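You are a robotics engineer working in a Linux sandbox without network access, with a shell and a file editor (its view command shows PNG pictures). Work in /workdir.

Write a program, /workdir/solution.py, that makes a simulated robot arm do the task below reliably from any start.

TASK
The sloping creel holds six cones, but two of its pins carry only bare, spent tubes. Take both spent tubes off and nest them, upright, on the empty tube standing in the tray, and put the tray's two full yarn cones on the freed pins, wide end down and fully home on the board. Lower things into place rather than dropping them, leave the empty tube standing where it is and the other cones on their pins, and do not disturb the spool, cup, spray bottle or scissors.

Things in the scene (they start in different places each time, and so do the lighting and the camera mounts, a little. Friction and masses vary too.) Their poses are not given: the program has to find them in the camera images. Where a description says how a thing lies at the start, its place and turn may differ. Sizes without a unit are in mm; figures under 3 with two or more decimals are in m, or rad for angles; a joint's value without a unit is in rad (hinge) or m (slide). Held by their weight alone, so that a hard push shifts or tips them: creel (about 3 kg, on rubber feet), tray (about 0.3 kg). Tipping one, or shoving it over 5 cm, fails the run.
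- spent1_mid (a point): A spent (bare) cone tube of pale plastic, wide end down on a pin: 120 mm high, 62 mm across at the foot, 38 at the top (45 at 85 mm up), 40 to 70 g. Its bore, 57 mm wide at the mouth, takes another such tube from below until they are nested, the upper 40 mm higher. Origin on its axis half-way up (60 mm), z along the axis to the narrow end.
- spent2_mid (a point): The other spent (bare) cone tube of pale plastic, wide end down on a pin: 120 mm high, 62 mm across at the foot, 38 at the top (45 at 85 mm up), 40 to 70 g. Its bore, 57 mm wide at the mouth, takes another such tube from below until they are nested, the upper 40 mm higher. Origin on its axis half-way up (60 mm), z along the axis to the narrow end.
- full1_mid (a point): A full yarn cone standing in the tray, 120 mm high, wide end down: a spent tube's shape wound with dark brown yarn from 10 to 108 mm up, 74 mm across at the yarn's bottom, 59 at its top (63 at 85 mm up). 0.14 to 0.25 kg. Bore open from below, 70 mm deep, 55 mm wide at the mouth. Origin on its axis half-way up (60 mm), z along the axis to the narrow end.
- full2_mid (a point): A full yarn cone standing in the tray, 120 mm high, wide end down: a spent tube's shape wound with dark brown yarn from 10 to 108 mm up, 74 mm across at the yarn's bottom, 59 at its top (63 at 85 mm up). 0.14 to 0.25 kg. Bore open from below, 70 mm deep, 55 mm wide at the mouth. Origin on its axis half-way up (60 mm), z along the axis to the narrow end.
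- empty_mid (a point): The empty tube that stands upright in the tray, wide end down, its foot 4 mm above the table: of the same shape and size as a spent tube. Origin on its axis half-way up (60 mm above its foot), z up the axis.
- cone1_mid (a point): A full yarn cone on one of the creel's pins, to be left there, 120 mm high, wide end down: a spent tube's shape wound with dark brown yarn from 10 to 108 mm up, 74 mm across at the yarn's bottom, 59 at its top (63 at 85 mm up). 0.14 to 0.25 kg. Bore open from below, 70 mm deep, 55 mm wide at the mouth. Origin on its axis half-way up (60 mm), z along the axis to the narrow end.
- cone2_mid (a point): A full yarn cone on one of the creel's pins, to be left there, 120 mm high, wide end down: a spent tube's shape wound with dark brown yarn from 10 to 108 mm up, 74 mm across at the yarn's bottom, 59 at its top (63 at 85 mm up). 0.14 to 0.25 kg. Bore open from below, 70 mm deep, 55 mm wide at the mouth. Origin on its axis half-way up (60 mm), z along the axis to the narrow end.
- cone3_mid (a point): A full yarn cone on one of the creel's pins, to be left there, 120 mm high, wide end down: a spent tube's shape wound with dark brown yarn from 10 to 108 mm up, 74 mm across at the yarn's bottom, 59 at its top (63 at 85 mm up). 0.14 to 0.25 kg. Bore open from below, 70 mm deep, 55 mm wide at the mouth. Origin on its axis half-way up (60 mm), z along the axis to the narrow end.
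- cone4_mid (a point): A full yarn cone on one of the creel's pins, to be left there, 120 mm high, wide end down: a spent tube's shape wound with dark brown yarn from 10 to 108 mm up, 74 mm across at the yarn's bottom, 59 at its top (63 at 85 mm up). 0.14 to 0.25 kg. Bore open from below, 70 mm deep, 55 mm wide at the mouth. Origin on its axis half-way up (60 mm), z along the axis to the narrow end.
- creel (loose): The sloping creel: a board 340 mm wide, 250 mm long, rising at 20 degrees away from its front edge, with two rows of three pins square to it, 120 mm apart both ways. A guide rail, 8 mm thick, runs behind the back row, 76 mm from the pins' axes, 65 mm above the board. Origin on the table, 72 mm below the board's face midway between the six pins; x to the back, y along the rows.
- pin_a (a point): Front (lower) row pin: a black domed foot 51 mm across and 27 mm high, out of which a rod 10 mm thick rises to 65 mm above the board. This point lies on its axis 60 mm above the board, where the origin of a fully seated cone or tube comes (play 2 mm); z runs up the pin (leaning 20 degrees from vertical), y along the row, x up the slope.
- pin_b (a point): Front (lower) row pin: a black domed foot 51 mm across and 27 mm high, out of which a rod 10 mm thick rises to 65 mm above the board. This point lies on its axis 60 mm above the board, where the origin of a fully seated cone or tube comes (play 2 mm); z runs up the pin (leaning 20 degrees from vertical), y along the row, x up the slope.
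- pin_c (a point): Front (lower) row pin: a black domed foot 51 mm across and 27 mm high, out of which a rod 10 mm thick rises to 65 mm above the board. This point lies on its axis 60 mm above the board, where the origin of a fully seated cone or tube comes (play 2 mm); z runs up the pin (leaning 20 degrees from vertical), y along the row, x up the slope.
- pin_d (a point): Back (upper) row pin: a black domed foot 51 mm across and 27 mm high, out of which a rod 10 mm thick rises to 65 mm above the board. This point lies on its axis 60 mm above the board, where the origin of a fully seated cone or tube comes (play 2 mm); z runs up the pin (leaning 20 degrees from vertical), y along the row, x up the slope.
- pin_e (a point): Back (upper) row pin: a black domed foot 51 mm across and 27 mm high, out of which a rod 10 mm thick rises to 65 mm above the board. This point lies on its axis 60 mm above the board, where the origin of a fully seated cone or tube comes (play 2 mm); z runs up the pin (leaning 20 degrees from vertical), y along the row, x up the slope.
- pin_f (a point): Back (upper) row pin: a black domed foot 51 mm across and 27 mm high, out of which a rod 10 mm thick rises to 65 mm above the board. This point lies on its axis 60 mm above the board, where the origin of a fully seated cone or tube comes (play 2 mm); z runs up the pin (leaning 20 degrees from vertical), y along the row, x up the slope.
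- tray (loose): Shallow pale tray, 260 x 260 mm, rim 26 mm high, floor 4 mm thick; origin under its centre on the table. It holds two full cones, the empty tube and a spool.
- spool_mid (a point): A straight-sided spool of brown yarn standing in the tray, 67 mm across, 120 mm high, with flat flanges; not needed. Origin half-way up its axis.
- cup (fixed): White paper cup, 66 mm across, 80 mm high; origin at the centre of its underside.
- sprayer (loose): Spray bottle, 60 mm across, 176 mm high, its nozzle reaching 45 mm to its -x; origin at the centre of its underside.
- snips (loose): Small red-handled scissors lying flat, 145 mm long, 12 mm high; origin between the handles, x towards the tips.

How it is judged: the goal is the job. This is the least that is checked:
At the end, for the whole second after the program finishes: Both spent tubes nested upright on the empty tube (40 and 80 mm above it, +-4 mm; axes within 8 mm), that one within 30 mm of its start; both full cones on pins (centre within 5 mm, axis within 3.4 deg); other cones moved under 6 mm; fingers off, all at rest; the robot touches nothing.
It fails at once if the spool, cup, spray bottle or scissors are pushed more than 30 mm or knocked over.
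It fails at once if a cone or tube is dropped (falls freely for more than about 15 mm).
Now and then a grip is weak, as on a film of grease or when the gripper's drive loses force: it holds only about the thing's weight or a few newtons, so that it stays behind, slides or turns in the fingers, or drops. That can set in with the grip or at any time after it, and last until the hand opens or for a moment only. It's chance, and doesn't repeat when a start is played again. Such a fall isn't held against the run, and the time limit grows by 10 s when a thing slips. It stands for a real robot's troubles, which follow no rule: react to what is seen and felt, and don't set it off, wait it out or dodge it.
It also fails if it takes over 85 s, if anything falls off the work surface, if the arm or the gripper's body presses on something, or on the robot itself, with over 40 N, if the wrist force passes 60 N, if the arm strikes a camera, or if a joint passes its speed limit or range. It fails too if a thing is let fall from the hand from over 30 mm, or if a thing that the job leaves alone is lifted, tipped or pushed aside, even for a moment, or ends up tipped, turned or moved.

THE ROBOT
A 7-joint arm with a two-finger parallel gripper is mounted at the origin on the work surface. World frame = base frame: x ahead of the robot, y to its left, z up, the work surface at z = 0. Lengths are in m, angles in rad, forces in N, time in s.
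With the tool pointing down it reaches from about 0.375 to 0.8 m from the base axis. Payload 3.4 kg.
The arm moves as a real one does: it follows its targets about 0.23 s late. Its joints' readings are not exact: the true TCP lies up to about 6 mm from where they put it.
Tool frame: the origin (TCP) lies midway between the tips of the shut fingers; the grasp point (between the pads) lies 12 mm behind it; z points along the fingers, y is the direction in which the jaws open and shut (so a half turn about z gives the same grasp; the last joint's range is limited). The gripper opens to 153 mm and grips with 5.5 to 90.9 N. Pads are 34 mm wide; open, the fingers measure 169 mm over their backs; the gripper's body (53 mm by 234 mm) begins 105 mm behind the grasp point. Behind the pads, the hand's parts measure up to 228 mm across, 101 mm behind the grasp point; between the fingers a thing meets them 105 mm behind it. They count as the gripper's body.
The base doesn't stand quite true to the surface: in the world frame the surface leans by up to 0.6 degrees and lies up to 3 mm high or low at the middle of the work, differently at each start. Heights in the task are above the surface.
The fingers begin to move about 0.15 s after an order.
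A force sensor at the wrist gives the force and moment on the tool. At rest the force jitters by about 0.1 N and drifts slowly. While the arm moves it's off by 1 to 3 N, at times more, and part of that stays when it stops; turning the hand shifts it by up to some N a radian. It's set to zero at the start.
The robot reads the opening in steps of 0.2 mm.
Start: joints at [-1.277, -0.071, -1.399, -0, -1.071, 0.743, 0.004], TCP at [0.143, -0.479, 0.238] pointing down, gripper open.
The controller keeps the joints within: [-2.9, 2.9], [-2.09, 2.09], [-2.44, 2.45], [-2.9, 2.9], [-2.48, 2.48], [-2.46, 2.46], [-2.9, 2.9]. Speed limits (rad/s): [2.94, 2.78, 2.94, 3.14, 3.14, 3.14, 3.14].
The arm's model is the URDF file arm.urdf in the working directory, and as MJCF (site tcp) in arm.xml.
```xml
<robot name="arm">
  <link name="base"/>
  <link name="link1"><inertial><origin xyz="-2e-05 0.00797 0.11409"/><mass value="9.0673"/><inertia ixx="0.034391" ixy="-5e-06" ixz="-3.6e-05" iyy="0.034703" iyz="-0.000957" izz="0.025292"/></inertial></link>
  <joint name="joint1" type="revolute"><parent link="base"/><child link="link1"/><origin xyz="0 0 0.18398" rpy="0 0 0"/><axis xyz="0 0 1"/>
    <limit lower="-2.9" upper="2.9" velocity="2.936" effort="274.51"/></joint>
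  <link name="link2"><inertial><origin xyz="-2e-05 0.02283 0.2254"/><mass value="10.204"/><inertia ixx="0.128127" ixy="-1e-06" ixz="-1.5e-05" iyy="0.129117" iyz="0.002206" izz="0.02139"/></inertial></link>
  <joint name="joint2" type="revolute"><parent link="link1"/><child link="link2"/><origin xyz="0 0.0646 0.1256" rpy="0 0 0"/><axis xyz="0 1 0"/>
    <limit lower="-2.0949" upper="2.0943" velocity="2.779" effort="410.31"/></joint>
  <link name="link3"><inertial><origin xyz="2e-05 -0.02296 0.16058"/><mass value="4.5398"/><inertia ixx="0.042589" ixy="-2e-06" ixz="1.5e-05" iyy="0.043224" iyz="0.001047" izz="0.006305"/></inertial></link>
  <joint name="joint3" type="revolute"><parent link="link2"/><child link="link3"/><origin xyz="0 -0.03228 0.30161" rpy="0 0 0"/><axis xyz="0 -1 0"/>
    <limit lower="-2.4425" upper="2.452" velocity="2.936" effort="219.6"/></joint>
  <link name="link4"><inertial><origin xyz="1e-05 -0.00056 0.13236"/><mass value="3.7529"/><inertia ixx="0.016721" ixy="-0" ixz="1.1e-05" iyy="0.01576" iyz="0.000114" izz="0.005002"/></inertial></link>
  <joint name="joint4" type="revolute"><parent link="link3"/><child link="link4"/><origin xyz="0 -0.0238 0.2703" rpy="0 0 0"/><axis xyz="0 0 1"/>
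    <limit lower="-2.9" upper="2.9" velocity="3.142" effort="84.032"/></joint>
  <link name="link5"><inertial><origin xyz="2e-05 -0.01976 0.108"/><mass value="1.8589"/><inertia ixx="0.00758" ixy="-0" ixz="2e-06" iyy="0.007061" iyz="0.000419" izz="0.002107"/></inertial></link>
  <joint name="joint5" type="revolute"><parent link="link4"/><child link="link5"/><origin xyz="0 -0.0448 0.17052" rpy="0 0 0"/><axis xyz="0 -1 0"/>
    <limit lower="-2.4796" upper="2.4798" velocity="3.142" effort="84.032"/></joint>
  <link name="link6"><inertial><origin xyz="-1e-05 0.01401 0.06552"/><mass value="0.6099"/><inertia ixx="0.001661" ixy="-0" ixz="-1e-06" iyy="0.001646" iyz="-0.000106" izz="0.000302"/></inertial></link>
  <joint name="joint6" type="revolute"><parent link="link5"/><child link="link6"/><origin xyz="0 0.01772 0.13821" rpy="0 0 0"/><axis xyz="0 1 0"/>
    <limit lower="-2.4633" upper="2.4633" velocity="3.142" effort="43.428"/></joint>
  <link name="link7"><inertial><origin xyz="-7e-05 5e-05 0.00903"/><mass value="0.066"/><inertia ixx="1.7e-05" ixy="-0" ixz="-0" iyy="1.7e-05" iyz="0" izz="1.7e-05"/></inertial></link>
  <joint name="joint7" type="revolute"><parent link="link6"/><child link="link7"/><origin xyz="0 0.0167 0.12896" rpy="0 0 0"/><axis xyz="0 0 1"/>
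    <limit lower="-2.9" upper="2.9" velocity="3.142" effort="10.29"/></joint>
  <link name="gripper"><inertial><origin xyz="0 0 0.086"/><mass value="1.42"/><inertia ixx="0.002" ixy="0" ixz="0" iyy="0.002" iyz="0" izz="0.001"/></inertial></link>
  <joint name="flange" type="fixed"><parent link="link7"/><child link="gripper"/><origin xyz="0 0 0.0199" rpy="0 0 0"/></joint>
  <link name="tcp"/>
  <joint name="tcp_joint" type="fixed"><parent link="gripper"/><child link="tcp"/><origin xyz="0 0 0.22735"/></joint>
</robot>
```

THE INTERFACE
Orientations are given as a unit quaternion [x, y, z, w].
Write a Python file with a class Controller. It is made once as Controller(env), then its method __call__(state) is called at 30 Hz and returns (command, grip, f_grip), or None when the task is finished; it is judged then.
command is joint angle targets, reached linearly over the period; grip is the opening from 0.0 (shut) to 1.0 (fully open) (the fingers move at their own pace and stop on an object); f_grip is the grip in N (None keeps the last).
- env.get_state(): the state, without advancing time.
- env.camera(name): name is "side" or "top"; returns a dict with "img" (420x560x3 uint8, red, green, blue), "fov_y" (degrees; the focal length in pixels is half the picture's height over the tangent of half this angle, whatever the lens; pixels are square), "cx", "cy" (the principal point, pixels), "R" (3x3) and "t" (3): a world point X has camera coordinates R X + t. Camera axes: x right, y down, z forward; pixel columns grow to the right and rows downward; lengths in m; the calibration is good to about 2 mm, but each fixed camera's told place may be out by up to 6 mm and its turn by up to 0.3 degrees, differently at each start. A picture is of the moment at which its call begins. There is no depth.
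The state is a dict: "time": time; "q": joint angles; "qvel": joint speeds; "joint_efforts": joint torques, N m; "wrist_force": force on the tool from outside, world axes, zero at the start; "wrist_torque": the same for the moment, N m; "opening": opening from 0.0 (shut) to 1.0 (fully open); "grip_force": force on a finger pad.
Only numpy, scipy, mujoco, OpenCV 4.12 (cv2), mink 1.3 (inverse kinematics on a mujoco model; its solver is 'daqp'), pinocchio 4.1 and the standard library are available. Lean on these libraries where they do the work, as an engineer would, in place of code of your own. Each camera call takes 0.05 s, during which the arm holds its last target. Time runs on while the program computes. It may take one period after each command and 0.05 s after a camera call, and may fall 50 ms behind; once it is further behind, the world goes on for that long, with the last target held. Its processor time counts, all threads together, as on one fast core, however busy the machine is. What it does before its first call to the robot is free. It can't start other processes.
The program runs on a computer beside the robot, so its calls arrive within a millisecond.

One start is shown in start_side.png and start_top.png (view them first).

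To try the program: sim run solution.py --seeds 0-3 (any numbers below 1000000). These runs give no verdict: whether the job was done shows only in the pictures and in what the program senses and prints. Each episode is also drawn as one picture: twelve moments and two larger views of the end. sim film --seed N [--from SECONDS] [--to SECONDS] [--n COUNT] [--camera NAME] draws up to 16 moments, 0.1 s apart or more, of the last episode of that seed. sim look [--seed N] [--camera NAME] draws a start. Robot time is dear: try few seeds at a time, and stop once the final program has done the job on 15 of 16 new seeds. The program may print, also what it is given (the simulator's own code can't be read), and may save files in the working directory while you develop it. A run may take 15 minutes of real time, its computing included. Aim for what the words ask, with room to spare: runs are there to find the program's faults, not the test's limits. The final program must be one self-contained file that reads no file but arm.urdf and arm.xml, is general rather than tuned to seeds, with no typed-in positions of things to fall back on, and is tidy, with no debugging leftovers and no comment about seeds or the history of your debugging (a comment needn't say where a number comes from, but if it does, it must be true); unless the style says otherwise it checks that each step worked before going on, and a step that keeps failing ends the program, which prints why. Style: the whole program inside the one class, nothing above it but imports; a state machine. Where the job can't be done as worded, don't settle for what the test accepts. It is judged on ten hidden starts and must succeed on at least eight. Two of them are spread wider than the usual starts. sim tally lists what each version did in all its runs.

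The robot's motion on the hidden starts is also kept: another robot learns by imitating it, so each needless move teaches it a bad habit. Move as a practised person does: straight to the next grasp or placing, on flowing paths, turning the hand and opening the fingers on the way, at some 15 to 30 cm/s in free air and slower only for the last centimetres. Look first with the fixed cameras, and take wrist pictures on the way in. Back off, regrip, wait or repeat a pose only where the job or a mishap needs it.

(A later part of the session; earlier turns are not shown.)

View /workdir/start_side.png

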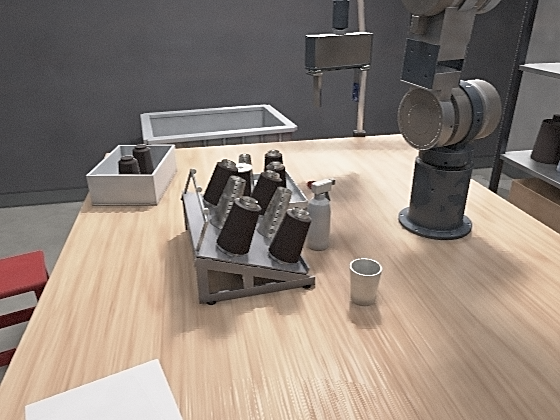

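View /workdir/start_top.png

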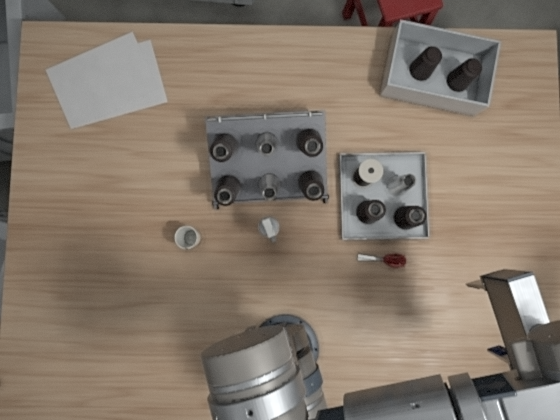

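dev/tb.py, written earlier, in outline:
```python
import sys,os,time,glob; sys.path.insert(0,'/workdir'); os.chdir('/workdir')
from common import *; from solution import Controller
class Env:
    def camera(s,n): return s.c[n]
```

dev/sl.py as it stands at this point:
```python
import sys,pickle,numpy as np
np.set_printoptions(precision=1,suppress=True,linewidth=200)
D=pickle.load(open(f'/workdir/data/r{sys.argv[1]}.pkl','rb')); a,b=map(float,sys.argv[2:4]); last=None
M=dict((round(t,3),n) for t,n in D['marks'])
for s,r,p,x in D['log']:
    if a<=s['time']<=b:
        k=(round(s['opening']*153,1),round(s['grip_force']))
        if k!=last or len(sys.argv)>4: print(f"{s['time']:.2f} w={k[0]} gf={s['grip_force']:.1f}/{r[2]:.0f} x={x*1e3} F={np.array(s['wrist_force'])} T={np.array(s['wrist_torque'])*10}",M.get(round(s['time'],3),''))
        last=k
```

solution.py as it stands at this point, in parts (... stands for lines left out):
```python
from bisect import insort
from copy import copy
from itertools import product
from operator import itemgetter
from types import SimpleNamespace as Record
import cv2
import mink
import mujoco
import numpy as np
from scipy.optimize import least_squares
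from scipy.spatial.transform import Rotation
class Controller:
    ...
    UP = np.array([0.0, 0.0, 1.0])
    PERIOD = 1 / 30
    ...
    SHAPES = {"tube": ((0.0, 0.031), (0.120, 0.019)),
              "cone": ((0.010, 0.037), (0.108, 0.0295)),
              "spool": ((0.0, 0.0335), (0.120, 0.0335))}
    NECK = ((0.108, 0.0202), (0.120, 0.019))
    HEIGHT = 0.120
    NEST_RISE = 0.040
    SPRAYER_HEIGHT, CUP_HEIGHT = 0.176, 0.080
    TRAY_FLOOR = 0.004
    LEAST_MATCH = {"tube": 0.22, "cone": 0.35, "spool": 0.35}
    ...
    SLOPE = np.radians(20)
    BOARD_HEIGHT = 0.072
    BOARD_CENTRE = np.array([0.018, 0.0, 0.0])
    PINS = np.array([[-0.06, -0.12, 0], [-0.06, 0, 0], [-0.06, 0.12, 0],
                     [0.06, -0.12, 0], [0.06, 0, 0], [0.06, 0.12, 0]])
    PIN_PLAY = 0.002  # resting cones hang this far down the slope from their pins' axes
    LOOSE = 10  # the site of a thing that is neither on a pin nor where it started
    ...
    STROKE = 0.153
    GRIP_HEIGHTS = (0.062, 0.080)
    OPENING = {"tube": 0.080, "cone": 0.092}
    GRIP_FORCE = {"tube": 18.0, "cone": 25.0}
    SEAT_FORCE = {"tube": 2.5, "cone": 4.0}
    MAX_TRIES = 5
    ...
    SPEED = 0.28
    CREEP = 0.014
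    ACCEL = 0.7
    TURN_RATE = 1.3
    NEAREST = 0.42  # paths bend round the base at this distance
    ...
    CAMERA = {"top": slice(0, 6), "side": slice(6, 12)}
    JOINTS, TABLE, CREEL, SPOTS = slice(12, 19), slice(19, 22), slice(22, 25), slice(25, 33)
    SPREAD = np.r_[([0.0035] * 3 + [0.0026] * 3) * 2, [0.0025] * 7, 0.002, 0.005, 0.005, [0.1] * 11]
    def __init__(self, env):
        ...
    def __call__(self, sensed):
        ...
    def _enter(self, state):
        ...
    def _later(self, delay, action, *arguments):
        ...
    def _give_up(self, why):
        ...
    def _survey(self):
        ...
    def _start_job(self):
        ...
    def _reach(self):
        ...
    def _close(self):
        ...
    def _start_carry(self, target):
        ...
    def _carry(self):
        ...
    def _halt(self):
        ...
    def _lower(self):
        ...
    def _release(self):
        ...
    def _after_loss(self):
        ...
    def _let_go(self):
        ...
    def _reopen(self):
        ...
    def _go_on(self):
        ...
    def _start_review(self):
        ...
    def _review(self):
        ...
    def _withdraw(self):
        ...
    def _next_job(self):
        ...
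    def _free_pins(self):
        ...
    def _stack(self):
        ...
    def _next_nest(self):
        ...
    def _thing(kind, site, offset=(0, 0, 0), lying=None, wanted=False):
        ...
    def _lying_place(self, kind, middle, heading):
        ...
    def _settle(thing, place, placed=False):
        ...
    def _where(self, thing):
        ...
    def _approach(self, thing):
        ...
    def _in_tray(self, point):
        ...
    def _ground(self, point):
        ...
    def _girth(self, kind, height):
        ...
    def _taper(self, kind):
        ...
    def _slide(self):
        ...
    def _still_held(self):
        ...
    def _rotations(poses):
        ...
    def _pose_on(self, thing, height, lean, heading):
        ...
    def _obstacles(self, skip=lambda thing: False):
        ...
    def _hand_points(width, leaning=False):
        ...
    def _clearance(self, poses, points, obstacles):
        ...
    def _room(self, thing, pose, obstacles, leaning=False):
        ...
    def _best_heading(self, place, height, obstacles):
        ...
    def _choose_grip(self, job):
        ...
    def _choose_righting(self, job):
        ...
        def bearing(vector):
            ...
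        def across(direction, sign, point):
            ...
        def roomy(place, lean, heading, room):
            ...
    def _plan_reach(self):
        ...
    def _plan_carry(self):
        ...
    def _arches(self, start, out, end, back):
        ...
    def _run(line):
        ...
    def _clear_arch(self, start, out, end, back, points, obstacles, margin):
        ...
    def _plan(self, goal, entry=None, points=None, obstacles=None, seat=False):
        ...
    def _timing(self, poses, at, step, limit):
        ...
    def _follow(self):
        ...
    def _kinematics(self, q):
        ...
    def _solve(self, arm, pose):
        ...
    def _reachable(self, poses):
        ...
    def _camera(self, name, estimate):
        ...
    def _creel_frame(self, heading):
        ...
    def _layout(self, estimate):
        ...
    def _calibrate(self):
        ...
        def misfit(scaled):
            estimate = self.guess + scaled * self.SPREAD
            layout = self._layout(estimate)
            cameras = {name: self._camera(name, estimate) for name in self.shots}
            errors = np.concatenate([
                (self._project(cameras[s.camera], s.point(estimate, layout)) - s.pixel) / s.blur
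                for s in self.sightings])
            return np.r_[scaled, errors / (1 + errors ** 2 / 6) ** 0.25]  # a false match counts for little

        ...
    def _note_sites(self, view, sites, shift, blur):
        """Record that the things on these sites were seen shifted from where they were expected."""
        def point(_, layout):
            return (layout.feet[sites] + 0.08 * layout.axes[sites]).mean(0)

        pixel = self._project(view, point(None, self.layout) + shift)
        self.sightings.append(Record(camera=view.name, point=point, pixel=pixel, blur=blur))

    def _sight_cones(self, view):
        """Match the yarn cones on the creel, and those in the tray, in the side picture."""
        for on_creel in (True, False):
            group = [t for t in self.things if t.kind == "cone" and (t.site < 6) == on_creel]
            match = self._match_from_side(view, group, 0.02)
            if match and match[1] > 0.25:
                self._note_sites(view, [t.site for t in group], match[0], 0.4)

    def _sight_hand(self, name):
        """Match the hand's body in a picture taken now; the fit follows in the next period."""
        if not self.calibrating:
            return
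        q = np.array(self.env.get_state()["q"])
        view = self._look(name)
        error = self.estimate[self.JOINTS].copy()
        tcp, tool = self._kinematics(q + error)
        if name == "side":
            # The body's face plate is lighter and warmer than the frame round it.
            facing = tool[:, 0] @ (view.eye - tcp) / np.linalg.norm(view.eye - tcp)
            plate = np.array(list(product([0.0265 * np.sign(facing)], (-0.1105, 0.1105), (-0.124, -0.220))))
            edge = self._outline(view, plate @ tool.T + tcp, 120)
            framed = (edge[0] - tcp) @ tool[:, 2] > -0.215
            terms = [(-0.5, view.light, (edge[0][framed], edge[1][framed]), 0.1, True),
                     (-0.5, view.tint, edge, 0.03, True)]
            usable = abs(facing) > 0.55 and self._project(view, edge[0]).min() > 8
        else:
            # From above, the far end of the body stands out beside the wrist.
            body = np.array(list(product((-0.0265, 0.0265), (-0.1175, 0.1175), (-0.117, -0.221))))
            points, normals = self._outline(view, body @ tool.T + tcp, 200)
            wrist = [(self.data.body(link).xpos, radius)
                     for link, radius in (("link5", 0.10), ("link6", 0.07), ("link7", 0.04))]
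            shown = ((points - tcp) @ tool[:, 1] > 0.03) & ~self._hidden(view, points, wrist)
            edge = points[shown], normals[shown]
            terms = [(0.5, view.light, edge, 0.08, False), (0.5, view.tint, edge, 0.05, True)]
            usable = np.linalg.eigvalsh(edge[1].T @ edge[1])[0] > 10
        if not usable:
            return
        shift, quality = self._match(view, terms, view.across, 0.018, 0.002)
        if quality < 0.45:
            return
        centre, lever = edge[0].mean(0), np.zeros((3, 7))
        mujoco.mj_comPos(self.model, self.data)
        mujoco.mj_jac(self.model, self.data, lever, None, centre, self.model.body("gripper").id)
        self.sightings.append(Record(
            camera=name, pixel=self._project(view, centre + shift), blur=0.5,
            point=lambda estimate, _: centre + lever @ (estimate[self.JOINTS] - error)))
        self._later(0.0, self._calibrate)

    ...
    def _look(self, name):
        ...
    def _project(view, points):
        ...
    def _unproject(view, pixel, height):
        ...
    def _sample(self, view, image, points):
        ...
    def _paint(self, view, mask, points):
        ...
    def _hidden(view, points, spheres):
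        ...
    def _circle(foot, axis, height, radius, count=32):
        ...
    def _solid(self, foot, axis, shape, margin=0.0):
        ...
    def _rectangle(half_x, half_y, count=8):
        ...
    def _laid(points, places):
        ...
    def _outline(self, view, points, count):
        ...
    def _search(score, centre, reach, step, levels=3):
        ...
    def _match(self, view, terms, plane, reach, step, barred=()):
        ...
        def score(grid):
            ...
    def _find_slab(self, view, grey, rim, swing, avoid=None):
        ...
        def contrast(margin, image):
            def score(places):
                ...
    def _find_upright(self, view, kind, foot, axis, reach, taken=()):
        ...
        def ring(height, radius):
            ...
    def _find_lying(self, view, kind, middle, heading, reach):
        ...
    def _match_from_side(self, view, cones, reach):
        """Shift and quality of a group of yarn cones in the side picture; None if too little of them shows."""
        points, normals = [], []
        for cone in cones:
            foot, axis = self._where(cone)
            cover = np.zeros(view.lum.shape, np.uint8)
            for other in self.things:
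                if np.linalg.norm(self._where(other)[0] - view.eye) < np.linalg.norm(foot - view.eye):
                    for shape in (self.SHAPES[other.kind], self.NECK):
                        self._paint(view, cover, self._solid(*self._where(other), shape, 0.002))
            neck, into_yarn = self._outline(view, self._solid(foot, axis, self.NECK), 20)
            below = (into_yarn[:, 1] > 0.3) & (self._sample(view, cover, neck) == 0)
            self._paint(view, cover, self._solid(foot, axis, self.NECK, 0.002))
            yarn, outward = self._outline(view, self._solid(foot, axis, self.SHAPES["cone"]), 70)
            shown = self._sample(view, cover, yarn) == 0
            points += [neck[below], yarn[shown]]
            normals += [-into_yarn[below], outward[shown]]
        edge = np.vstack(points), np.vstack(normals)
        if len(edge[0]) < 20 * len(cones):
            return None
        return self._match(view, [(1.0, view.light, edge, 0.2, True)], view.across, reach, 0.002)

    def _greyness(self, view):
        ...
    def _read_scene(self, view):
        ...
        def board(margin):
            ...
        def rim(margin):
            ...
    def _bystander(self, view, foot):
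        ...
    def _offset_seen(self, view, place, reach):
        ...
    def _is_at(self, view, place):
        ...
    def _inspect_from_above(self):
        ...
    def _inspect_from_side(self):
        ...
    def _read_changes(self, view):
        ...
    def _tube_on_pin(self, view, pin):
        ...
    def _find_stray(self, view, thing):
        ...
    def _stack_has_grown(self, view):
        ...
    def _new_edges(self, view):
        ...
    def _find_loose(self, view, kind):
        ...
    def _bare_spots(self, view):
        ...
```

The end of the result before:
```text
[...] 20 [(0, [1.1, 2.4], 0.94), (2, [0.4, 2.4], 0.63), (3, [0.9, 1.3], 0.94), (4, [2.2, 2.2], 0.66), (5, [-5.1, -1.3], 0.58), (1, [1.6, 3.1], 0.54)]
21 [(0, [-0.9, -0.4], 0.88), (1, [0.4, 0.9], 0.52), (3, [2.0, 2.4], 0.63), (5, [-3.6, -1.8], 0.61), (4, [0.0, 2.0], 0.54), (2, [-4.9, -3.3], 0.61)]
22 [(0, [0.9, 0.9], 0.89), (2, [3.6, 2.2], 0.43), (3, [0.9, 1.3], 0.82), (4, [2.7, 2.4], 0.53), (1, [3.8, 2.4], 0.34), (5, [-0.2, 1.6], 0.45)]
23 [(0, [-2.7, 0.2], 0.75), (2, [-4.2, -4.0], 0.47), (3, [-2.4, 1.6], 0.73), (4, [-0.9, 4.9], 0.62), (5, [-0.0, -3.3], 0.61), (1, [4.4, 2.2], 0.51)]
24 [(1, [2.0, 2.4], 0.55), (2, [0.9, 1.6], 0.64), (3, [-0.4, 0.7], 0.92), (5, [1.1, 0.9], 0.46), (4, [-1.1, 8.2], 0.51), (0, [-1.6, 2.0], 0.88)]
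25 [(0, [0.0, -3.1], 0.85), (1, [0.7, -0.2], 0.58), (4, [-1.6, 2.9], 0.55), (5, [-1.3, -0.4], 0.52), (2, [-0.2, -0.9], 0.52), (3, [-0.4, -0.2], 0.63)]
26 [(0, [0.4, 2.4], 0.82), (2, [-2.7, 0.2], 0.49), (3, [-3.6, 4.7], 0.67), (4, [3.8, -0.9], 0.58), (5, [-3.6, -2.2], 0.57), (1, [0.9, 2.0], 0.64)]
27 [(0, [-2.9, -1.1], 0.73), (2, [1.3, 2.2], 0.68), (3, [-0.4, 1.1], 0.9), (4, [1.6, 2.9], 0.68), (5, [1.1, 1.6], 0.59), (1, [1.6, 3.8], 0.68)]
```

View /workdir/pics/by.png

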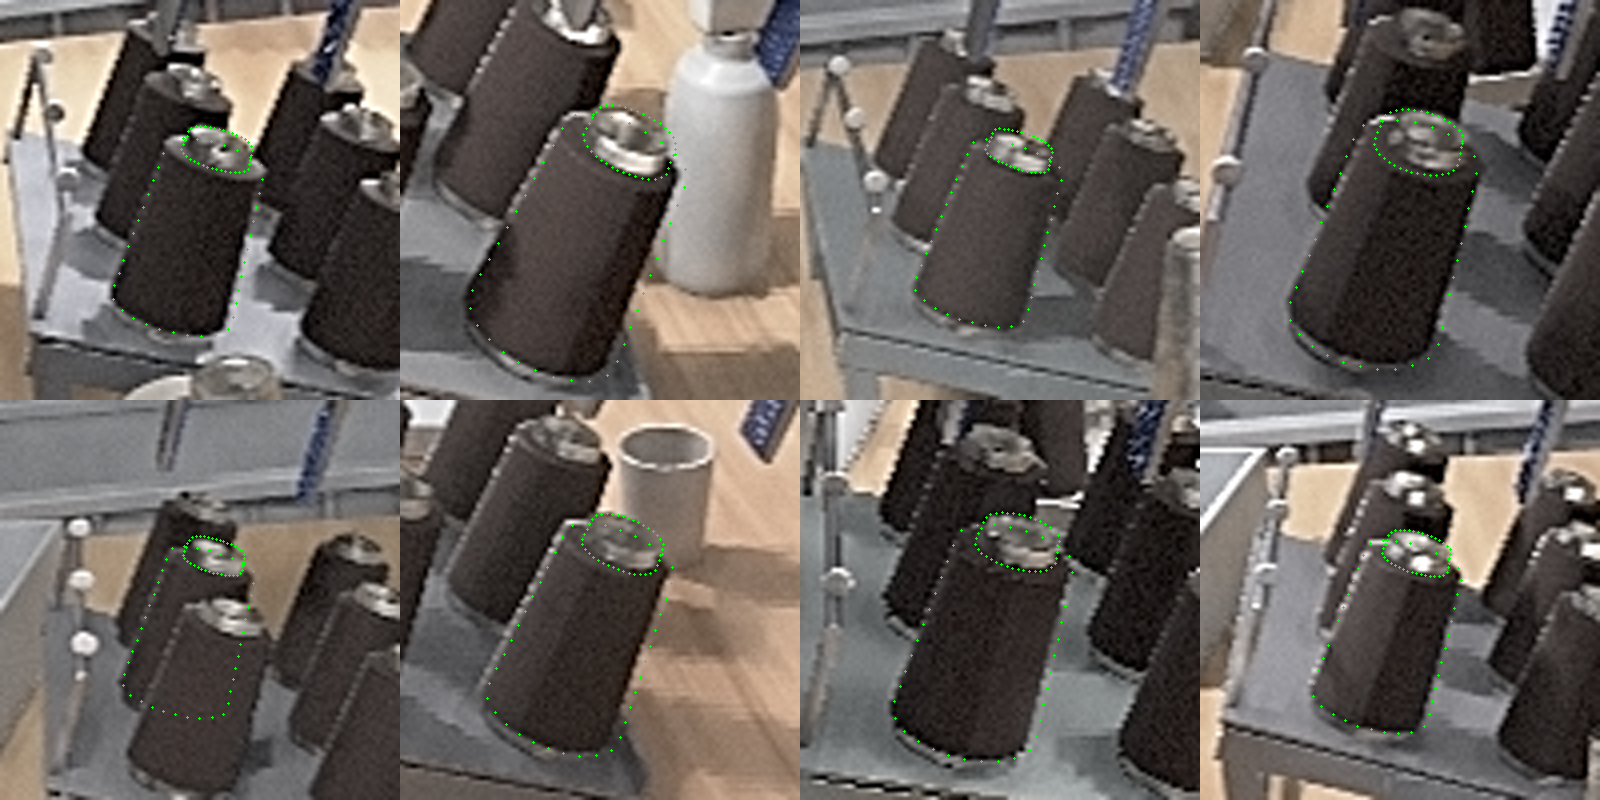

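```bash
cd /workdir/dev; cat > sc2.py <<'E'
from tb import *
SC=list(scenes())
for r0,r1,h1 in[(.037,.0295,.108),(.036,.0285,.108),(.035,.0275,.108),(.036,.0275,.108),(.035,.0285,.108),(.034,.0265,.108),(.036,.028,.106)]:
    Q=[];S=[];QT=[];ST=[]
    for i,c,v,w in SC:
        c.SHAPES=dict(c.SHAPES,cone=((.01,r0),(h1,r1)))
        for grp in([t for t in c.things[:6] if t.kind=='cone'],c.things[7:9]):
            M=[m for t in grp for m in [c._match_from_side(w,[t],.008)] if m]
            Q+=[m[1] for m in M]
            if len(M)>1: s=np.array([m[0]@w.across.T for m in M]); S+=list(s-s.mean(0))
        QT+=[c._find_upright(v,'cone',*c._where(t),.006)[1] for t in c.things if t.kind=='cone']
    print(r0,r1,h1,'side q %.3f'%np.mean(Q),'scatter',np.std(S,0)*1e3,'top q %.3f'%np.mean(QT))
E
python3 sc2.py
```

```text
0.037 0.0295 0.108 side q 0.761 scatter [1.16 1.65] top q 0.730
0.036 0.0285 0.108 side q 0.794 scatter [0.98 1.34] top q 0.727
0.035 0.0275 0.108 side q 0.798 scatter [0.85 1.32] top q 0.696
0.036 0.0275 0.108 side q 0.808 scatter [0.86 1.29] top q 0.704
0.035 0.0285 0.108 side q 0.788 scatter [0.99 1.42] top q 0.723
0.034 0.0265 0.108 side q 0.770 scatter [0.82 1.43] top q 0.630
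0.036 0.028 0.106 side q 0.811 scatter [0.86 1.36] top q 0.704
```

```bash
cd /workdir/dev; cat > z23.py <<'E'
from tb import *
sd=23
D=pickle.load(open(f'data/r{sd}.pkl','rb')); P=D['pics']; e=Env(); e.c={'top':P[0][2],'side':P[1][2]}; c=Controller(e); v0=c._look('top'); c._read_scene(v0)
c.estimate=D['est']; c.layout=c._layout(c.estimate); c.things=D['things']; print(((D['est']-D['guess'])/c.SPREAD)[:22])
T=[]
for n,st,sh in [P[0]]+[p for p in P if p[0]=='top' and p[1]['time']>15][0:7:1]:
    e.c['top']=sh; v=c._look('top'); print(round(st['time'],1),[(p,(np.round((o[0]-c.layout.feet[p])[:2]*1e3,1)).tolist(),round(float(o[1]),2)) for p in range(5) for o in [c._find_upright(v,'cone',c.layout.feet[p],c.layout.axes[p],.015)]])
    o=np.rint(c._project(v,c.layout.feet[1])).astype(int)-[75,60]; T.append(cv2.resize(sh['img'][o[1]:o[1]+100,o[0]:o[0]+140,::-1],None,fx=4,fy=4,interpolation=cv2.INTER_CUBIC))
sh=P[-1][2]; e.c['side']=sh; v=c._look('side'); o=np.rint(c._project(v,c.layout.feet[1])).astype(int)-[80,70]; T=T[:5]+[cv2.resize(np.clip(sh['img'][o[1]:o[1]+100,o[0]:o[0]+140,::-1]*2.,0,255).astype(np.uint8),None,fx=4,fy=4,interpolation=cv2.INTER_CUBIC)]
cv2.imwrite('pics/by.png',np.vstack([np.hstack(T[:3]),np.hstack(T[3:6])]))
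E
python3 z23.py; python3 sl.py 23 17.0 18.3 a | awk 'NR%2==0'
```

View /workdir/pics/by.png

```text
[-0.07  0.77  0.19  0.04  0.17  1.61  0.6  -0.25 -0.47  0.22 -0.63 -1.13 -0.17  0.    0.26 -0.23  0.36 -0.27 -0.02 -0.82 -0.12  0.08]
0.0 [(0, [0.0, 0.4], 0.61), (1, [0.0, 0.9], 0.28), (2, [-0.4, 0.4], 0.55), (3, [0.0, -0.4], 0.61), (4, [0.4, -0.4], 0.68)]
20.4 [(0, [0.0, 0.9], 0.61), (1, [-7.1, 0.4], 0.45), (2, [2.2, -3.1], 0.19), (3, [0.0, -0.4], 0.63), (4, [0.0, -0.4], 0.65)]
27.6 [(0, [0.0, 0.9], 0.6), (1, [-7.1, 0.4], 0.49), (2, [-0.4, 0.4], 0.6), (3, [0.0, -0.4], 0.61), (4, [0.4, -0.4], 0.68)]
30.8 [(0, [0.0, 0.4], 0.6), (1, [-7.1, 0.4], 0.49), (2, [-0.4, 0.4], 0.6), (3, [0.0, -0.4], 0.61), (4, [0.4, -0.4], 0.68)]
31.2 [(0, [0.0, 0.9], 0.61), (1, [-7.1, 0.4], 0.48), (2, [-0.4, 0.4], 0.61), (3, [0.0, -0.4], 0.61), (4, [0.4, -0.4], 0.68)]
35.0 [(0, [0.4, -0.4], 0.54), (1, [4.9, 5.3], 0.07), (2, [-0.4, 0.0], 0.64), (3, [0.0, -0.4], 0.59), (4, [0.9, -0.4], 0.54)]
39.0 [(0, [0.0, 0.9], 0.59), (1, [-5.3, 0.4], 0.5), (2, [-0.4, 0.4], 0.6), (3, [0.0, -0.4], 0.61), (4, [0.4, -0.4], 0.67)]
44.8 [(0, [0.0, 1.3], 0.55), (1, [-4.9, 0.4], 0.5), (2, [-0.9, -0.4], 0.41), (3, [0.0, -0.4], 0.61), (4, [0.4, -0.4], 0.67)]
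17.04 w=64.0 gf=24.9/25 x=[497.4 151.6 182.2] F=[-0.3 -0.1 -2.9] T=[0.8 6.9 0.1] 
17.11 w=64.0 gf=24.9/25 x=[500.9 151.8 174.1] F=[-0.9 -0.8 -1.6] T=[0.9 6.8 0. ] 
17.18 w=64.0 gf=24.9/25 x=[504.3 152.1 167.2] F=[-0.6 -0.2 -1.8] T=[0.8 6.4 0. ] 
17.24 w=64.0 gf=24.9/25 x=[507.4 152.3 160.5] F=[ 0.3  0.7 -2.4] T=[ 0.8  6.4 -0.1] 
17.31 w=64.0 gf=24.9/25 x=[510.2 152.4 153.6] F=[-0.1  0.2 -2. ] T=[0.8 6.4 0.1] 
17.38 w=64.0 gf=24.9/25 x=[512.6 152.3 146.4] F=[ 0.5  0.4 -1.6] T=[0.7 6.4 0.1] 
17.44 w=64.0 gf=24.9/25 x=[514.7 152.1 139.2] F=[ 0.4 -0.3 -2. ] T=[ 0.8  6.6 -0.1] 
17.51 w=64.0 gf=24.9/25 x=[516.5 151.8 132.7] F=[-0.3 -0.6 -2.8] T=[ 0.8  6.6 -0.1] 
17.57 w=64.0 gf=24.9/25 x=[517.9 151.5 127.3] F=[ 0.9 -0.5 -1.9] T=[ 0.7  6.7 -0.2] 
17.64 w=64.0 gf=24.9/25 x=[519.3 151.4 123.4] F=[ 0.3 -0.  -2. ] T=[ 0.8  6.6 -0.1] 
17.71 w=64.0 gf=25.0/25 x=[520.7 151.6 120.8] F=[-0.  -0.6 -0.2] T=[0.5 3.4 0.1] 
17.77 w=64.0 gf=25.0/25 x=[522.2 151.9 119.2] F=[ 1.1  0.2 -0. ] T=[0.6 1.7 0.2] 
17.84 w=64.0 gf=25.0/25 x=[523.2 152.1 118.1] F=[0.7 0.2 0.9] T=[ 0.5 -0.2  0.1] 
17.91 w=64.0 gf=25.0/25 x=[524.  152.3 117.1] F=[ 1.4 -0.4  1.3] T=[ 0.3 -2.9  0.1] 
17.98 w=64.0 gf=25.1/25 x=[524.7 152.4 116.1] F=[2.2 0.  2.4] T=[ 0.1 -6.   0.1] 
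18.04 w=64.0 gf=25.1/25 x=[525.3 152.5 115.2] F=[ 3.3 -0.1  3.7] T=[-0.2 -9.7  0.2] 
18.11 w=64.0 gf=25.1/25 x=[525.8 152.5 114.3] F=[ 3.8 -0.3  5.1] T=[ -0.4 -13.7   0.3] 
18.18 w=64.0 gf=25.1/25 x=[526.2 152.5 113.6] F=[ 7.1 -0.2  4.2] T=[ -0.5 -20.3   0.5] 
18.24 w=64.8 gf=0.0/25 x=[525.8 152.4 113.4] F=[1.1 0.7 0.3] T=[1.5 3.4 0.3]
```

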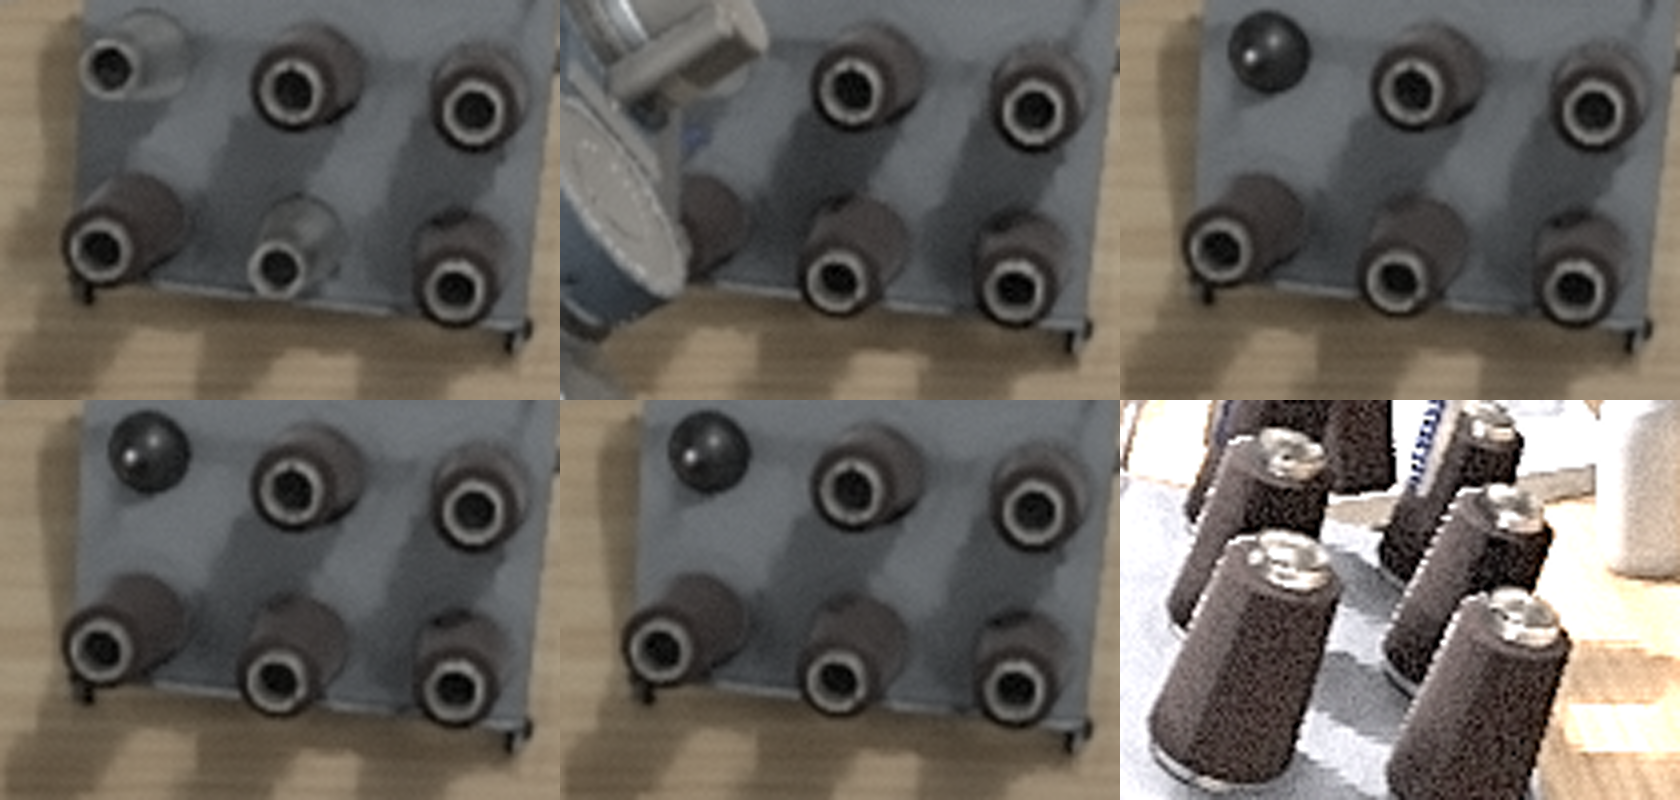

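```bash
cd /workdir/dev; cat > lat.py <<'E'
from tb import *
for sd in sys.argv[1:]:
    D=pickle.load(open(f'data/r{sd}.pkl','rb')); P=D['pics']; e=Env(); e.c={'top':P[0][2],'side':P[1][2]}; c=Controller(e); c._read_scene(c._look('top'))
    c.estimate=D['est']; c.layout=c._layout(c.estimate); R=c.layout.creel; log=D['log']; t=np.array([l[0]['time'] for l in log]); out=[]
    for tr,n in D['marks']:
        i=np.searchsorted(t,tr-1e-6)
        if n=='release' and np.hypot(*log[i][2][3:5])>.2:
            X=np.array([l[3] for l in log[i-60:i+1]]); g=(X-X[-1])@R[:,2]; k=i-60+np.argmax(g<.03)
            T0=np.median([l[0]['wrist_torque'] for l in log[k-4:k+1]],0); j=i-60+np.argmax(g<.001)
            pin=np.argmin(np.linalg.norm(c.layout.feet[:6]-X[-1],axis=1))
            F=[(np.cross(R[:,2],np.array(log[m][0]['wrist_torque'])-T0)/.3@R)[:2].round(1).tolist() for m in(j-4,j,i)]
            seen=[]
            for nm,st,sh in P:
                if nm=='top' and st['time']>tr+1:
                    e.c['top']=sh; o=c._find_upright(c._look('top'),'cone',c.layout.feet[pin],R[:,2],.012); seen.append((o[1],np.round((o[0]-c.layout.feet[pin])[:2]*1e3,1).tolist()))
            b=max(seen); out.append(f"pin{pin} F{F} at{((X[-1]-c.layout.feet[pin])@R*1e3).round(1)[:2]} seen {b[1] if b[0]>.45 else '-'}")
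    print(sd,' | '.join(out))
E
python3 lat.py 13 18 20 21 22 23 24 25 26 27
```

```text
13 pin5 F[[0.1, -0.0], [0.1, -0.0], [4.5, 1.1]] at[-45.  582.8] seen [0.4, 0.4] | pin1 F[[0.4, -0.4], [0.8, -0.6], [-0.8, -1.9]] at[ 2.5 -0.6] seen [0.9, 0.9] | pin3 F[[0.3, -0.5], [0.6, -0.7], [-0.9, -2.2]] at[ 2.5 -0.7] seen [0.9, 1.3]
18 pin2 F[[0.1, -0.2], [0.4, -0.1], [2.1, 0.9]] at[-52.1 533.4] seen [0.0, 0.0] | pin0 F[[-0.0, -0.3], [0.0, -0.5], [-1.6, -2.6]] at[ 2.4 -0.6] seen [0.9, 2.2] | pin4 F[[0.1, -0.4], [0.2, -0.6], [-0.6, -1.4]] at[ 2.5 -0.2] seen [0.4, 1.3]
20 pin1 F[[2.3, -0.7], [3.2, -0.5], [3.1, -2.5]] at[ 3.5 -0.4] seen [0.9, 0.9] | pin5 F[[2.3, -1.8], [3.8, -2.3], [3.9, -2.8]] at[ 4. -0.] seen [1.8, 0.9]
21 pin4 F[[0.7, 0.4], [1.2, 0.6], [0.7, 0.8]] at[2.6 0.5] seen [0.9, -0.9] | pin2 F[[0.5, 0.3], [0.8, 0.4], [0.2, 0.3]] at[2.3 0.4] seen [0.9, -0.4]
22 pin1 F[[4.8, -1.5], [6.4, -1.8], [6.5, -2.0]] at[ 4.1 -0.9] seen [0.4, 0.0] | pin5 F[[4.4, -0.3], [5.8, -0.3], [5.7, -1.6]] at[ 3.9 -0.4] seen -
23 pin1 F[[3.1, 0.1], [5.4, 0.2], [6.1, 0.2]] at[4.5 1. ] seen [-4.9, 0.4] | pin1 F[[0.1, -0.1], [0.1, -0.1], [-5.9, 1.1]] at[1.9 0.6] seen [-4.9, 0.4] | pin5 F[[4.0, 0.6], [6.5, 0.8], [7.2, 0.9]] at[4.6 1.2] seen -
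24 pin0 F[[2.4, -1.7], [3.3, -2.1], [3.1, -2.5]] at[ 3.  -0.9] seen [0.4, 1.3] | pin4 F[[2.4, -1.4], [3.4, -1.7], [2.9, -3.2]] at[ 3.5 -0.5] seen [0.9, 1.3]
25 pin3 F[[8.4, 1.8], [8.6, 1.8], [7.9, 1.7]] at[5.6 0.9] seen [0.4, 0.0] | pin2 F[[8.0, 0.8], [8.6, 0.8], [8.3, 1.0]] at[4.1 1.3] seen [-1.8, -0.9]
26 pin1 F[[2.3, 0.6], [3.2, 0.7], [2.6, 3.3]] at[3.3 0.3] seen [0.4, -0.4] | pin5 F[[5.1, 2.7], [5.9, 3.1], [5.0, 4.1]] at[3.9 0.8] seen [0.9, -1.8]
27 pin1 F[[3.0, 0.4], [4.1, 0.7], [3.7, -1.7]] at[ 3.5 -0.4] seen [-0.4, 0.0] | pin5 F[[4.6, -0.2], [6.2, -0.1], [6.3, -2.1]] at[4.1 0. ] seen -
```

```bash
cd /workdir/dev; cat > lat2.py <<'E'
from tb import *
for sd in sys.argv[1:]:
    D=pickle.load(open(f'data/r{sd}.pkl','rb')); P=D['pics']; e=Env(); e.c={'top':P[0][2],'side':P[1][2]}; c=Controller(e); c._read_scene(c._look('top'))
    c.estimate=D['est']; c.layout=c._layout(c.estimate); log=D['log']; t=np.array([l[0]['time'] for l in log]); out=[]
    e.c['top']=P[-2][2]; f,a=c._where(c.empty); o=c._find_upright(c._look('top'),'tube',f+.08*a,a,.012)
    for tr,n in D['marks']:
        i=np.searchsorted(t,tr-1e-6)
        if n=='close':
            T0=np.array(log[i+2][0]['wrist_torque']); ax=-c._rotations(log[i][2])[0]; W=np.array([l[0]['opening'] for l in log[i+3:i+12]])*153
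            F=np.array([np.cross(ax[:,2],np.array(l[0]['wrist_torque'])-T0)/.24@-ax[:,1] for l in log[i+3:i+12]]); k=np.argmax(abs(F)>.12)
            out.append(f'{"T" if W[-1]<55 else "C"} {F[k]:+.1f}@{W[k]-W[-1]:.0f}/{F[min(k+2,8)]:+.1f}')
    print(sd,'stack',((o[0]-f)[:2]*1e3).round(1),'y %.2f'%f[1],' | '.join(out), ((D['est']-D['guess'])/c.SPREAD)[12:22].round(1))
E
python3 lat2.py 20 21 22 23 24 25 26 27 13 18
```

```text
20 stack [-2.2 -1.6] y 0.32 T +2.5@3/+0.7 | C -0.9@1/-0.7 | T +4.8@3/+1.1 | C -1.5@1/-0.4 [-0.4 -0.3  0.7 -0.1  0.3 -0.1 -0.  -0.7 -0.3 -0. ]
21 stack [0.6 0.3] y -0.32 T +1.7@0/+1.3 | C -0.1@1/+0.1 | T +1.9@0/+0.8 | C +0.3@1/+0.2 [ 0.5  0.1 -0.4  0.2 -0.2  0.1 -0.1 -0.2 -0.7  0.3]
22 stack [-3.5 -0.5] y 0.16 T +2.3@4/+1.3 | C +3.1@6/-0.7 | C -1.6@1/+0.7 | T +5.4@4/+1.1 | C +3.5@6/-0.5 [-0.7 -0.4  0.6 -0.6  0.   0.1 -0.1 -1.3  0.1  0.2]
23 stack [-2.6  0. ] y -0.35 T +6.3@10/+5.0 | C +1.0@7/-0.7 | C -1.9@1/+0.1 | T +2.8@10/+4.8 | C +0.9@1/-0.8 | C +6.0@14/+10.5 | C +1.0@8/-1.1 [-0.2  0.   0.3 -0.2  0.4 -0.3 -0.  -0.8 -0.1  0.1]
24 stack [-0.8 -3.1] y 0.30 T +1.5@4/+1.6 | C -1.5@1/-0.8 | C +0.2@1/-0.9 | T +1.8@4/+0.7 | C -1.5@1/-0.6 [ 0.1 -0.1 -0.   0.  -0.2  0.1 -0.1 -0.3  1.   0.3]
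25 stack [2.2 3.1] y -0.35 T +1.8@10/+3.5 | C -1.4@1/-0.3 | T +1.4@6/+0.5 | C +2.1@2/-0.4 [ 0.5 -0.9  0.6  0.3 -0.3  0.2 -0.1 -2.  -0.  -0.1]
26 stack [2.5 2.6] y -0.34 T +4.3@4/+1.3 | C -3.3@6/-0.0 | T +1.6@4/+0.7 | C -2.6@1/+0.3 [-0.2 -0.5  0.6 -0.1  0.1 -0.  -0.1 -1.8  0.1 -0.3]
27 stack [-3.1 -2.1] y 0.27 T +0.4@10/+2.6 | C +2.1@7/-0.5 | T +8.3@3/+1.9 | C +2.6@6/-0.7 [ 0.  -0.1  0.3  0.1  0.1 -0.   0.  -0.5  0.8  0.1]
13 stack [-2.2 -2.9] y 0.21 T +0.8@0/+0.2 | T +0.2@30/+0.9 | T -0.4@0/-0.4 | C -1.3@1/-0.3 | T +0.9@0/+0.4 | C -1.4@1/-0.8 [-0.4 -0.5  0.6 -0.3  0.1  0.  -0.1 -0.7  0.5  0. ]
18 stack [ 0.8 -1.6] y 0.30 T -1.1@3/-0.2 | C -1.2@1/+0.9 | C +2.4@6/+0.3 | C -0.1@25/-0.2 | C +1.1@1/-0.0 | C +1.5@2/-1.0 | T -0.4@0/-0.5 | C +0.3@1/+0.2 [-0.4 -0.3 -0.1 -0.4 -0.2  0.1 -0.  -0.4  0.6 -0.2]
```

```bash
cd /workdir; python3 - <<'E'
s=open('solution.py').read()
def rep(a,b):
    global s
    assert s.count(a)>=1,a
    s=s.replace(a,b)
rep("np.r_[scaled, errors / (1 + errors ** 2 / 6) ** 0.25]  # a false match counts for little","np.r_[scaled, np.sign(errors) * np.sqrt(9 * np.log1p(errors ** 2 / 9))]  # outliers count for little")
rep('''        shift, quality = self._match(view, terms, view.across, 0.018, 0.002)
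        if quality < 0.45:
            return
''','''        reach = 0.010 if any(s.camera == name and s.of_hand for s in self.sightings) else 0.016
        shift, quality = self._match(view, terms, view.across, reach, 0.002)
        if quality < 0.45 or abs(view.across @ shift).max() > reach:
            return
''')
rep("camera=name, pixel=self","camera=name, of_hand=True, pixel=self"); rep("camera=view.name, point=point","camera=view.name, of_hand=False, point=point")
rep('self._solid(foot, axis, self.SHAPES["cone"]), 70)','self._solid(foot, axis, self.SHAPES["cone"], -0.0015), 70)')
open('solution.py','w').write(s)
E
mkdir -p data/set2; cp data/r2[0-7].pkl data/r13.pkl data/r18.pkl data/set2/; cd dev; cat > rp.py <<'E'
from tb import *
SRC=open('solution.py').read()
TX={20:-2.5,21:-.5,22:-3,23:-5,24:-2,25:-4.5,26:-2.5,27:-4,13:0,18:.5}
DS={sd:pickle.load(open(f'data/set2/r{sd}.pkl','rb')) for sd in TX}
class E2(Env):
    def get_state(s): return s.s
def replay(name,reps=(),show=False):
    src=SRC
    for a,b in reps: assert a in src,a; src=src.replace(a,b)
    g={}; exec(src,g); C=g['Controller']; X=[];Z=[];R=[];RT=[]
    for sd,D in DS.items():
        P=D['pics']; e=E2(); e.c={'top':P[0][2],'side':P[1][2]}; c=C(e); c._read_scene(c._look('top')); c._sight_cones(c._look('side')); c._calibrate()
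        tl=[t for t,n in D['marks'] if n in('lower','reopen')][0]
        for n,st,sh in P[2:]:
            if st['time']<tl: e.s=st; e.c[n]=sh; c._sight_hand(n); c._calibrate()
        log=D['log']; t=np.array([l[0]['time'] for l in log]); at=lambda name,k=0:log[np.searchsorted(t,[t_ for t_,n in D['marks'] if n==name][k]-1e-6)][0]['q']
        def rel(est,q):
            L=c._layout(est); x=c._kinematics(q+est[12:19])[0]; k=np.argmin(np.linalg.norm(L.feet[:10]+.06*L.axes[:10]-x,axis=1)); return (x-L.feet[k])@(L.creel if k<6 else np.eye(3))*1e3
        a,b=rel(c.estimate,at('carry')),rel(D['est'],at('carry'))
        X.append(a[0]-b[0]-TX[sd]); z=rel(c.estimate,at('release'))
        if sd not in(13,): Z.append(z[2]-40-a[2])
        R.append(c.estimate[19]*1e3)
        if show: print(sd,[s.camera[0]+str(np.round(c._project(c._camera(s.camera,c.estimate),s.point(c.estimate,c.layout))-s.pixel,1)) for s in c.sightings[8:]])
    print(name,'\n  x err',np.round(X,1),'%.1f+-%.1f'%(np.mean(X),np.std(X)),' gap',np.round(Z,1),'%.1f+-%.1f'%(np.mean(Z),np.std(Z)),'rise %.1f'%np.mean(R))
if __name__=='__main__':
    replay('now',show=True)
    replay('top hand loose',[("shift), blur=0.5,","shift), blur=0.5 if name=='side' else 1.5,")])
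    replay('side hand loose',[("shift), blur=0.5,","shift), blur=0.5 if name!='side' else 3,")])
    replay('side tight',[("shift), blur=0.5,","shift), blur=0.25 if name=='side' else .8,"),("match[0], 0.4)","match[0], 0.25)")])
    replay('body 116',[("(-0.1175, 0.1175)","(-0.116, 0.116)")])
    replay('body 119',[("(-0.1175, 0.1175)","(-0.119, 0.119)")])
E
python3 rp.py
```

```text
20 ['s[-0.3 -0.1]', 's[ 0.1 -0.1]', 't[-0.1 -0.1]', 't[ 0.1 -0.1]', 's[0.7 0.3]', 's[-0.4  0.3]', 's[ 0.1 -0.1]']
21 ['s[-0.2 -0.3]', 's[-0.   0.2]', 't[ 0.2 -0.2]', 's[ 0.  -0.1]', 's[-0.3  0.3]', 's[ 0.8 -0.1]']
22 ['s[-0.3 -0.4]', 's[-0.  -0.1]', 't[ 0.5 -0.1]', 't[-0.3 -0.4]', 's[0.7 0. ]', 's[-0.5  0.4]', 's[0.3 0.2]']
23 ['s[-0.3 -0.2]', 's[0.1 0. ]', 't[ 0.1 -0.3]', 's[0.2 0.1]', 's[-0.6  0.3]', 's[ 1.1 -0.1]']
24 ['s[-0.2 -0.1]', 's[0.2 0.1]', 't[-0.2 -0.1]', 't[ 0.3 -0.1]', 's[0.3 0. ]', 's[-0.3  0. ]', 's[0.  0.1]']
25 ['s[ 0.2 -0.1]', 's[-0.1 -0.2]', 't[0.  0.1]', 't[0.1 0. ]', 's[-0.   0.1]', 's[-0.6  0.3]', 's[0.2 0.1]']
26 ['s[-0.4 -0.3]', 's[ 0.8 -0. ]', 't[ 0.1 -0.7]', 't[0.1 0.5]', 's[0.1 0.3]', 's[-0.7  0.3]', 's[ 0.4 -0.2]']
27 ['s[-0.1 -0.4]', 's[0.1 0.2]', 't[-0.1  0.2]', 't[ 0.  -0.1]', 's[0.1 0.2]', 's[-0.7  0.2]', 's[ 0.1 -0.1]']
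13 ['s[-0.5 -0.4]', 's[-0.   0.1]', 't[-0.1 -0.3]', 't[ 0.4 -0.2]', 's[0.8 0.4]', 's[-0.1  0.1]']
18 ['s[-0.7 -0.2]', 's[0.1 0.1]', 't[-0.  -0.2]', 't[ 0.2 -0.3]', 's[ 0.6 -0.1]', 's[ 0.  -0.3]', 's[0.  0.3]']
now 
  x err [ 2.4  0.2  2.7  3.3  1.8  3.7  1.7  3.5 -0.1 -0.3] 1.9+-1.4  gap [ 0.1  2.5 -0.2  3.3  2.1  3.4  1.7  2.2  2.4] 1.9+-1.2 rise -1.8
top hand loose 
  x err [2.6 0.1 3.8 3.5 2.  3.4 1.1 3.3 0.8 1.2] 2.2+-1.2  gap [ 0.1  2.7 -0.1  3.5  2.   3.3  1.9  2.2  2.7] 2.0+-1.2 rise -1.7
side hand loose 
  x err [ 1.4  0.4  0.7  2.4  1.7  3.9  2.1  4.2 -2.1 -1.3] 1.3+-1.9  gap [-0.2  2.9 -0.8  3.   2.   3.3  1.6  2.5  1.7] 1.8+-1.4 rise -0.8
side tight 
  x err [2.3 0.1 3.1 2.9 1.9 3.  0.9 2.9 0.7 0.7] 1.8+-1.1  gap [-0.1  1.5 -0.5  2.9  2.   3.2  1.3  1.3  2.3] 1.6+-1.2 rise -2.3
body 116 
  x err [3.  0.5 3.5 3.4 2.8 4.3 2.2 4.1 0.7 0.7] 2.5+-1.3  gap [0.3 2.7 0.  3.4 2.3 3.7 2.  2.5 2.8] 2.2+-1.2 rise -1.9
body 119 
  x err [ 1.2  0.1  1.9  3.   0.9  3.4  1.2  2.9 -1.  -1.2] 1.2+-1.5  gap [-0.3  2.5 -0.4  3.   1.9  3.1  1.5  2.   2. ] 1.7+-1.2 rise -1.6
```

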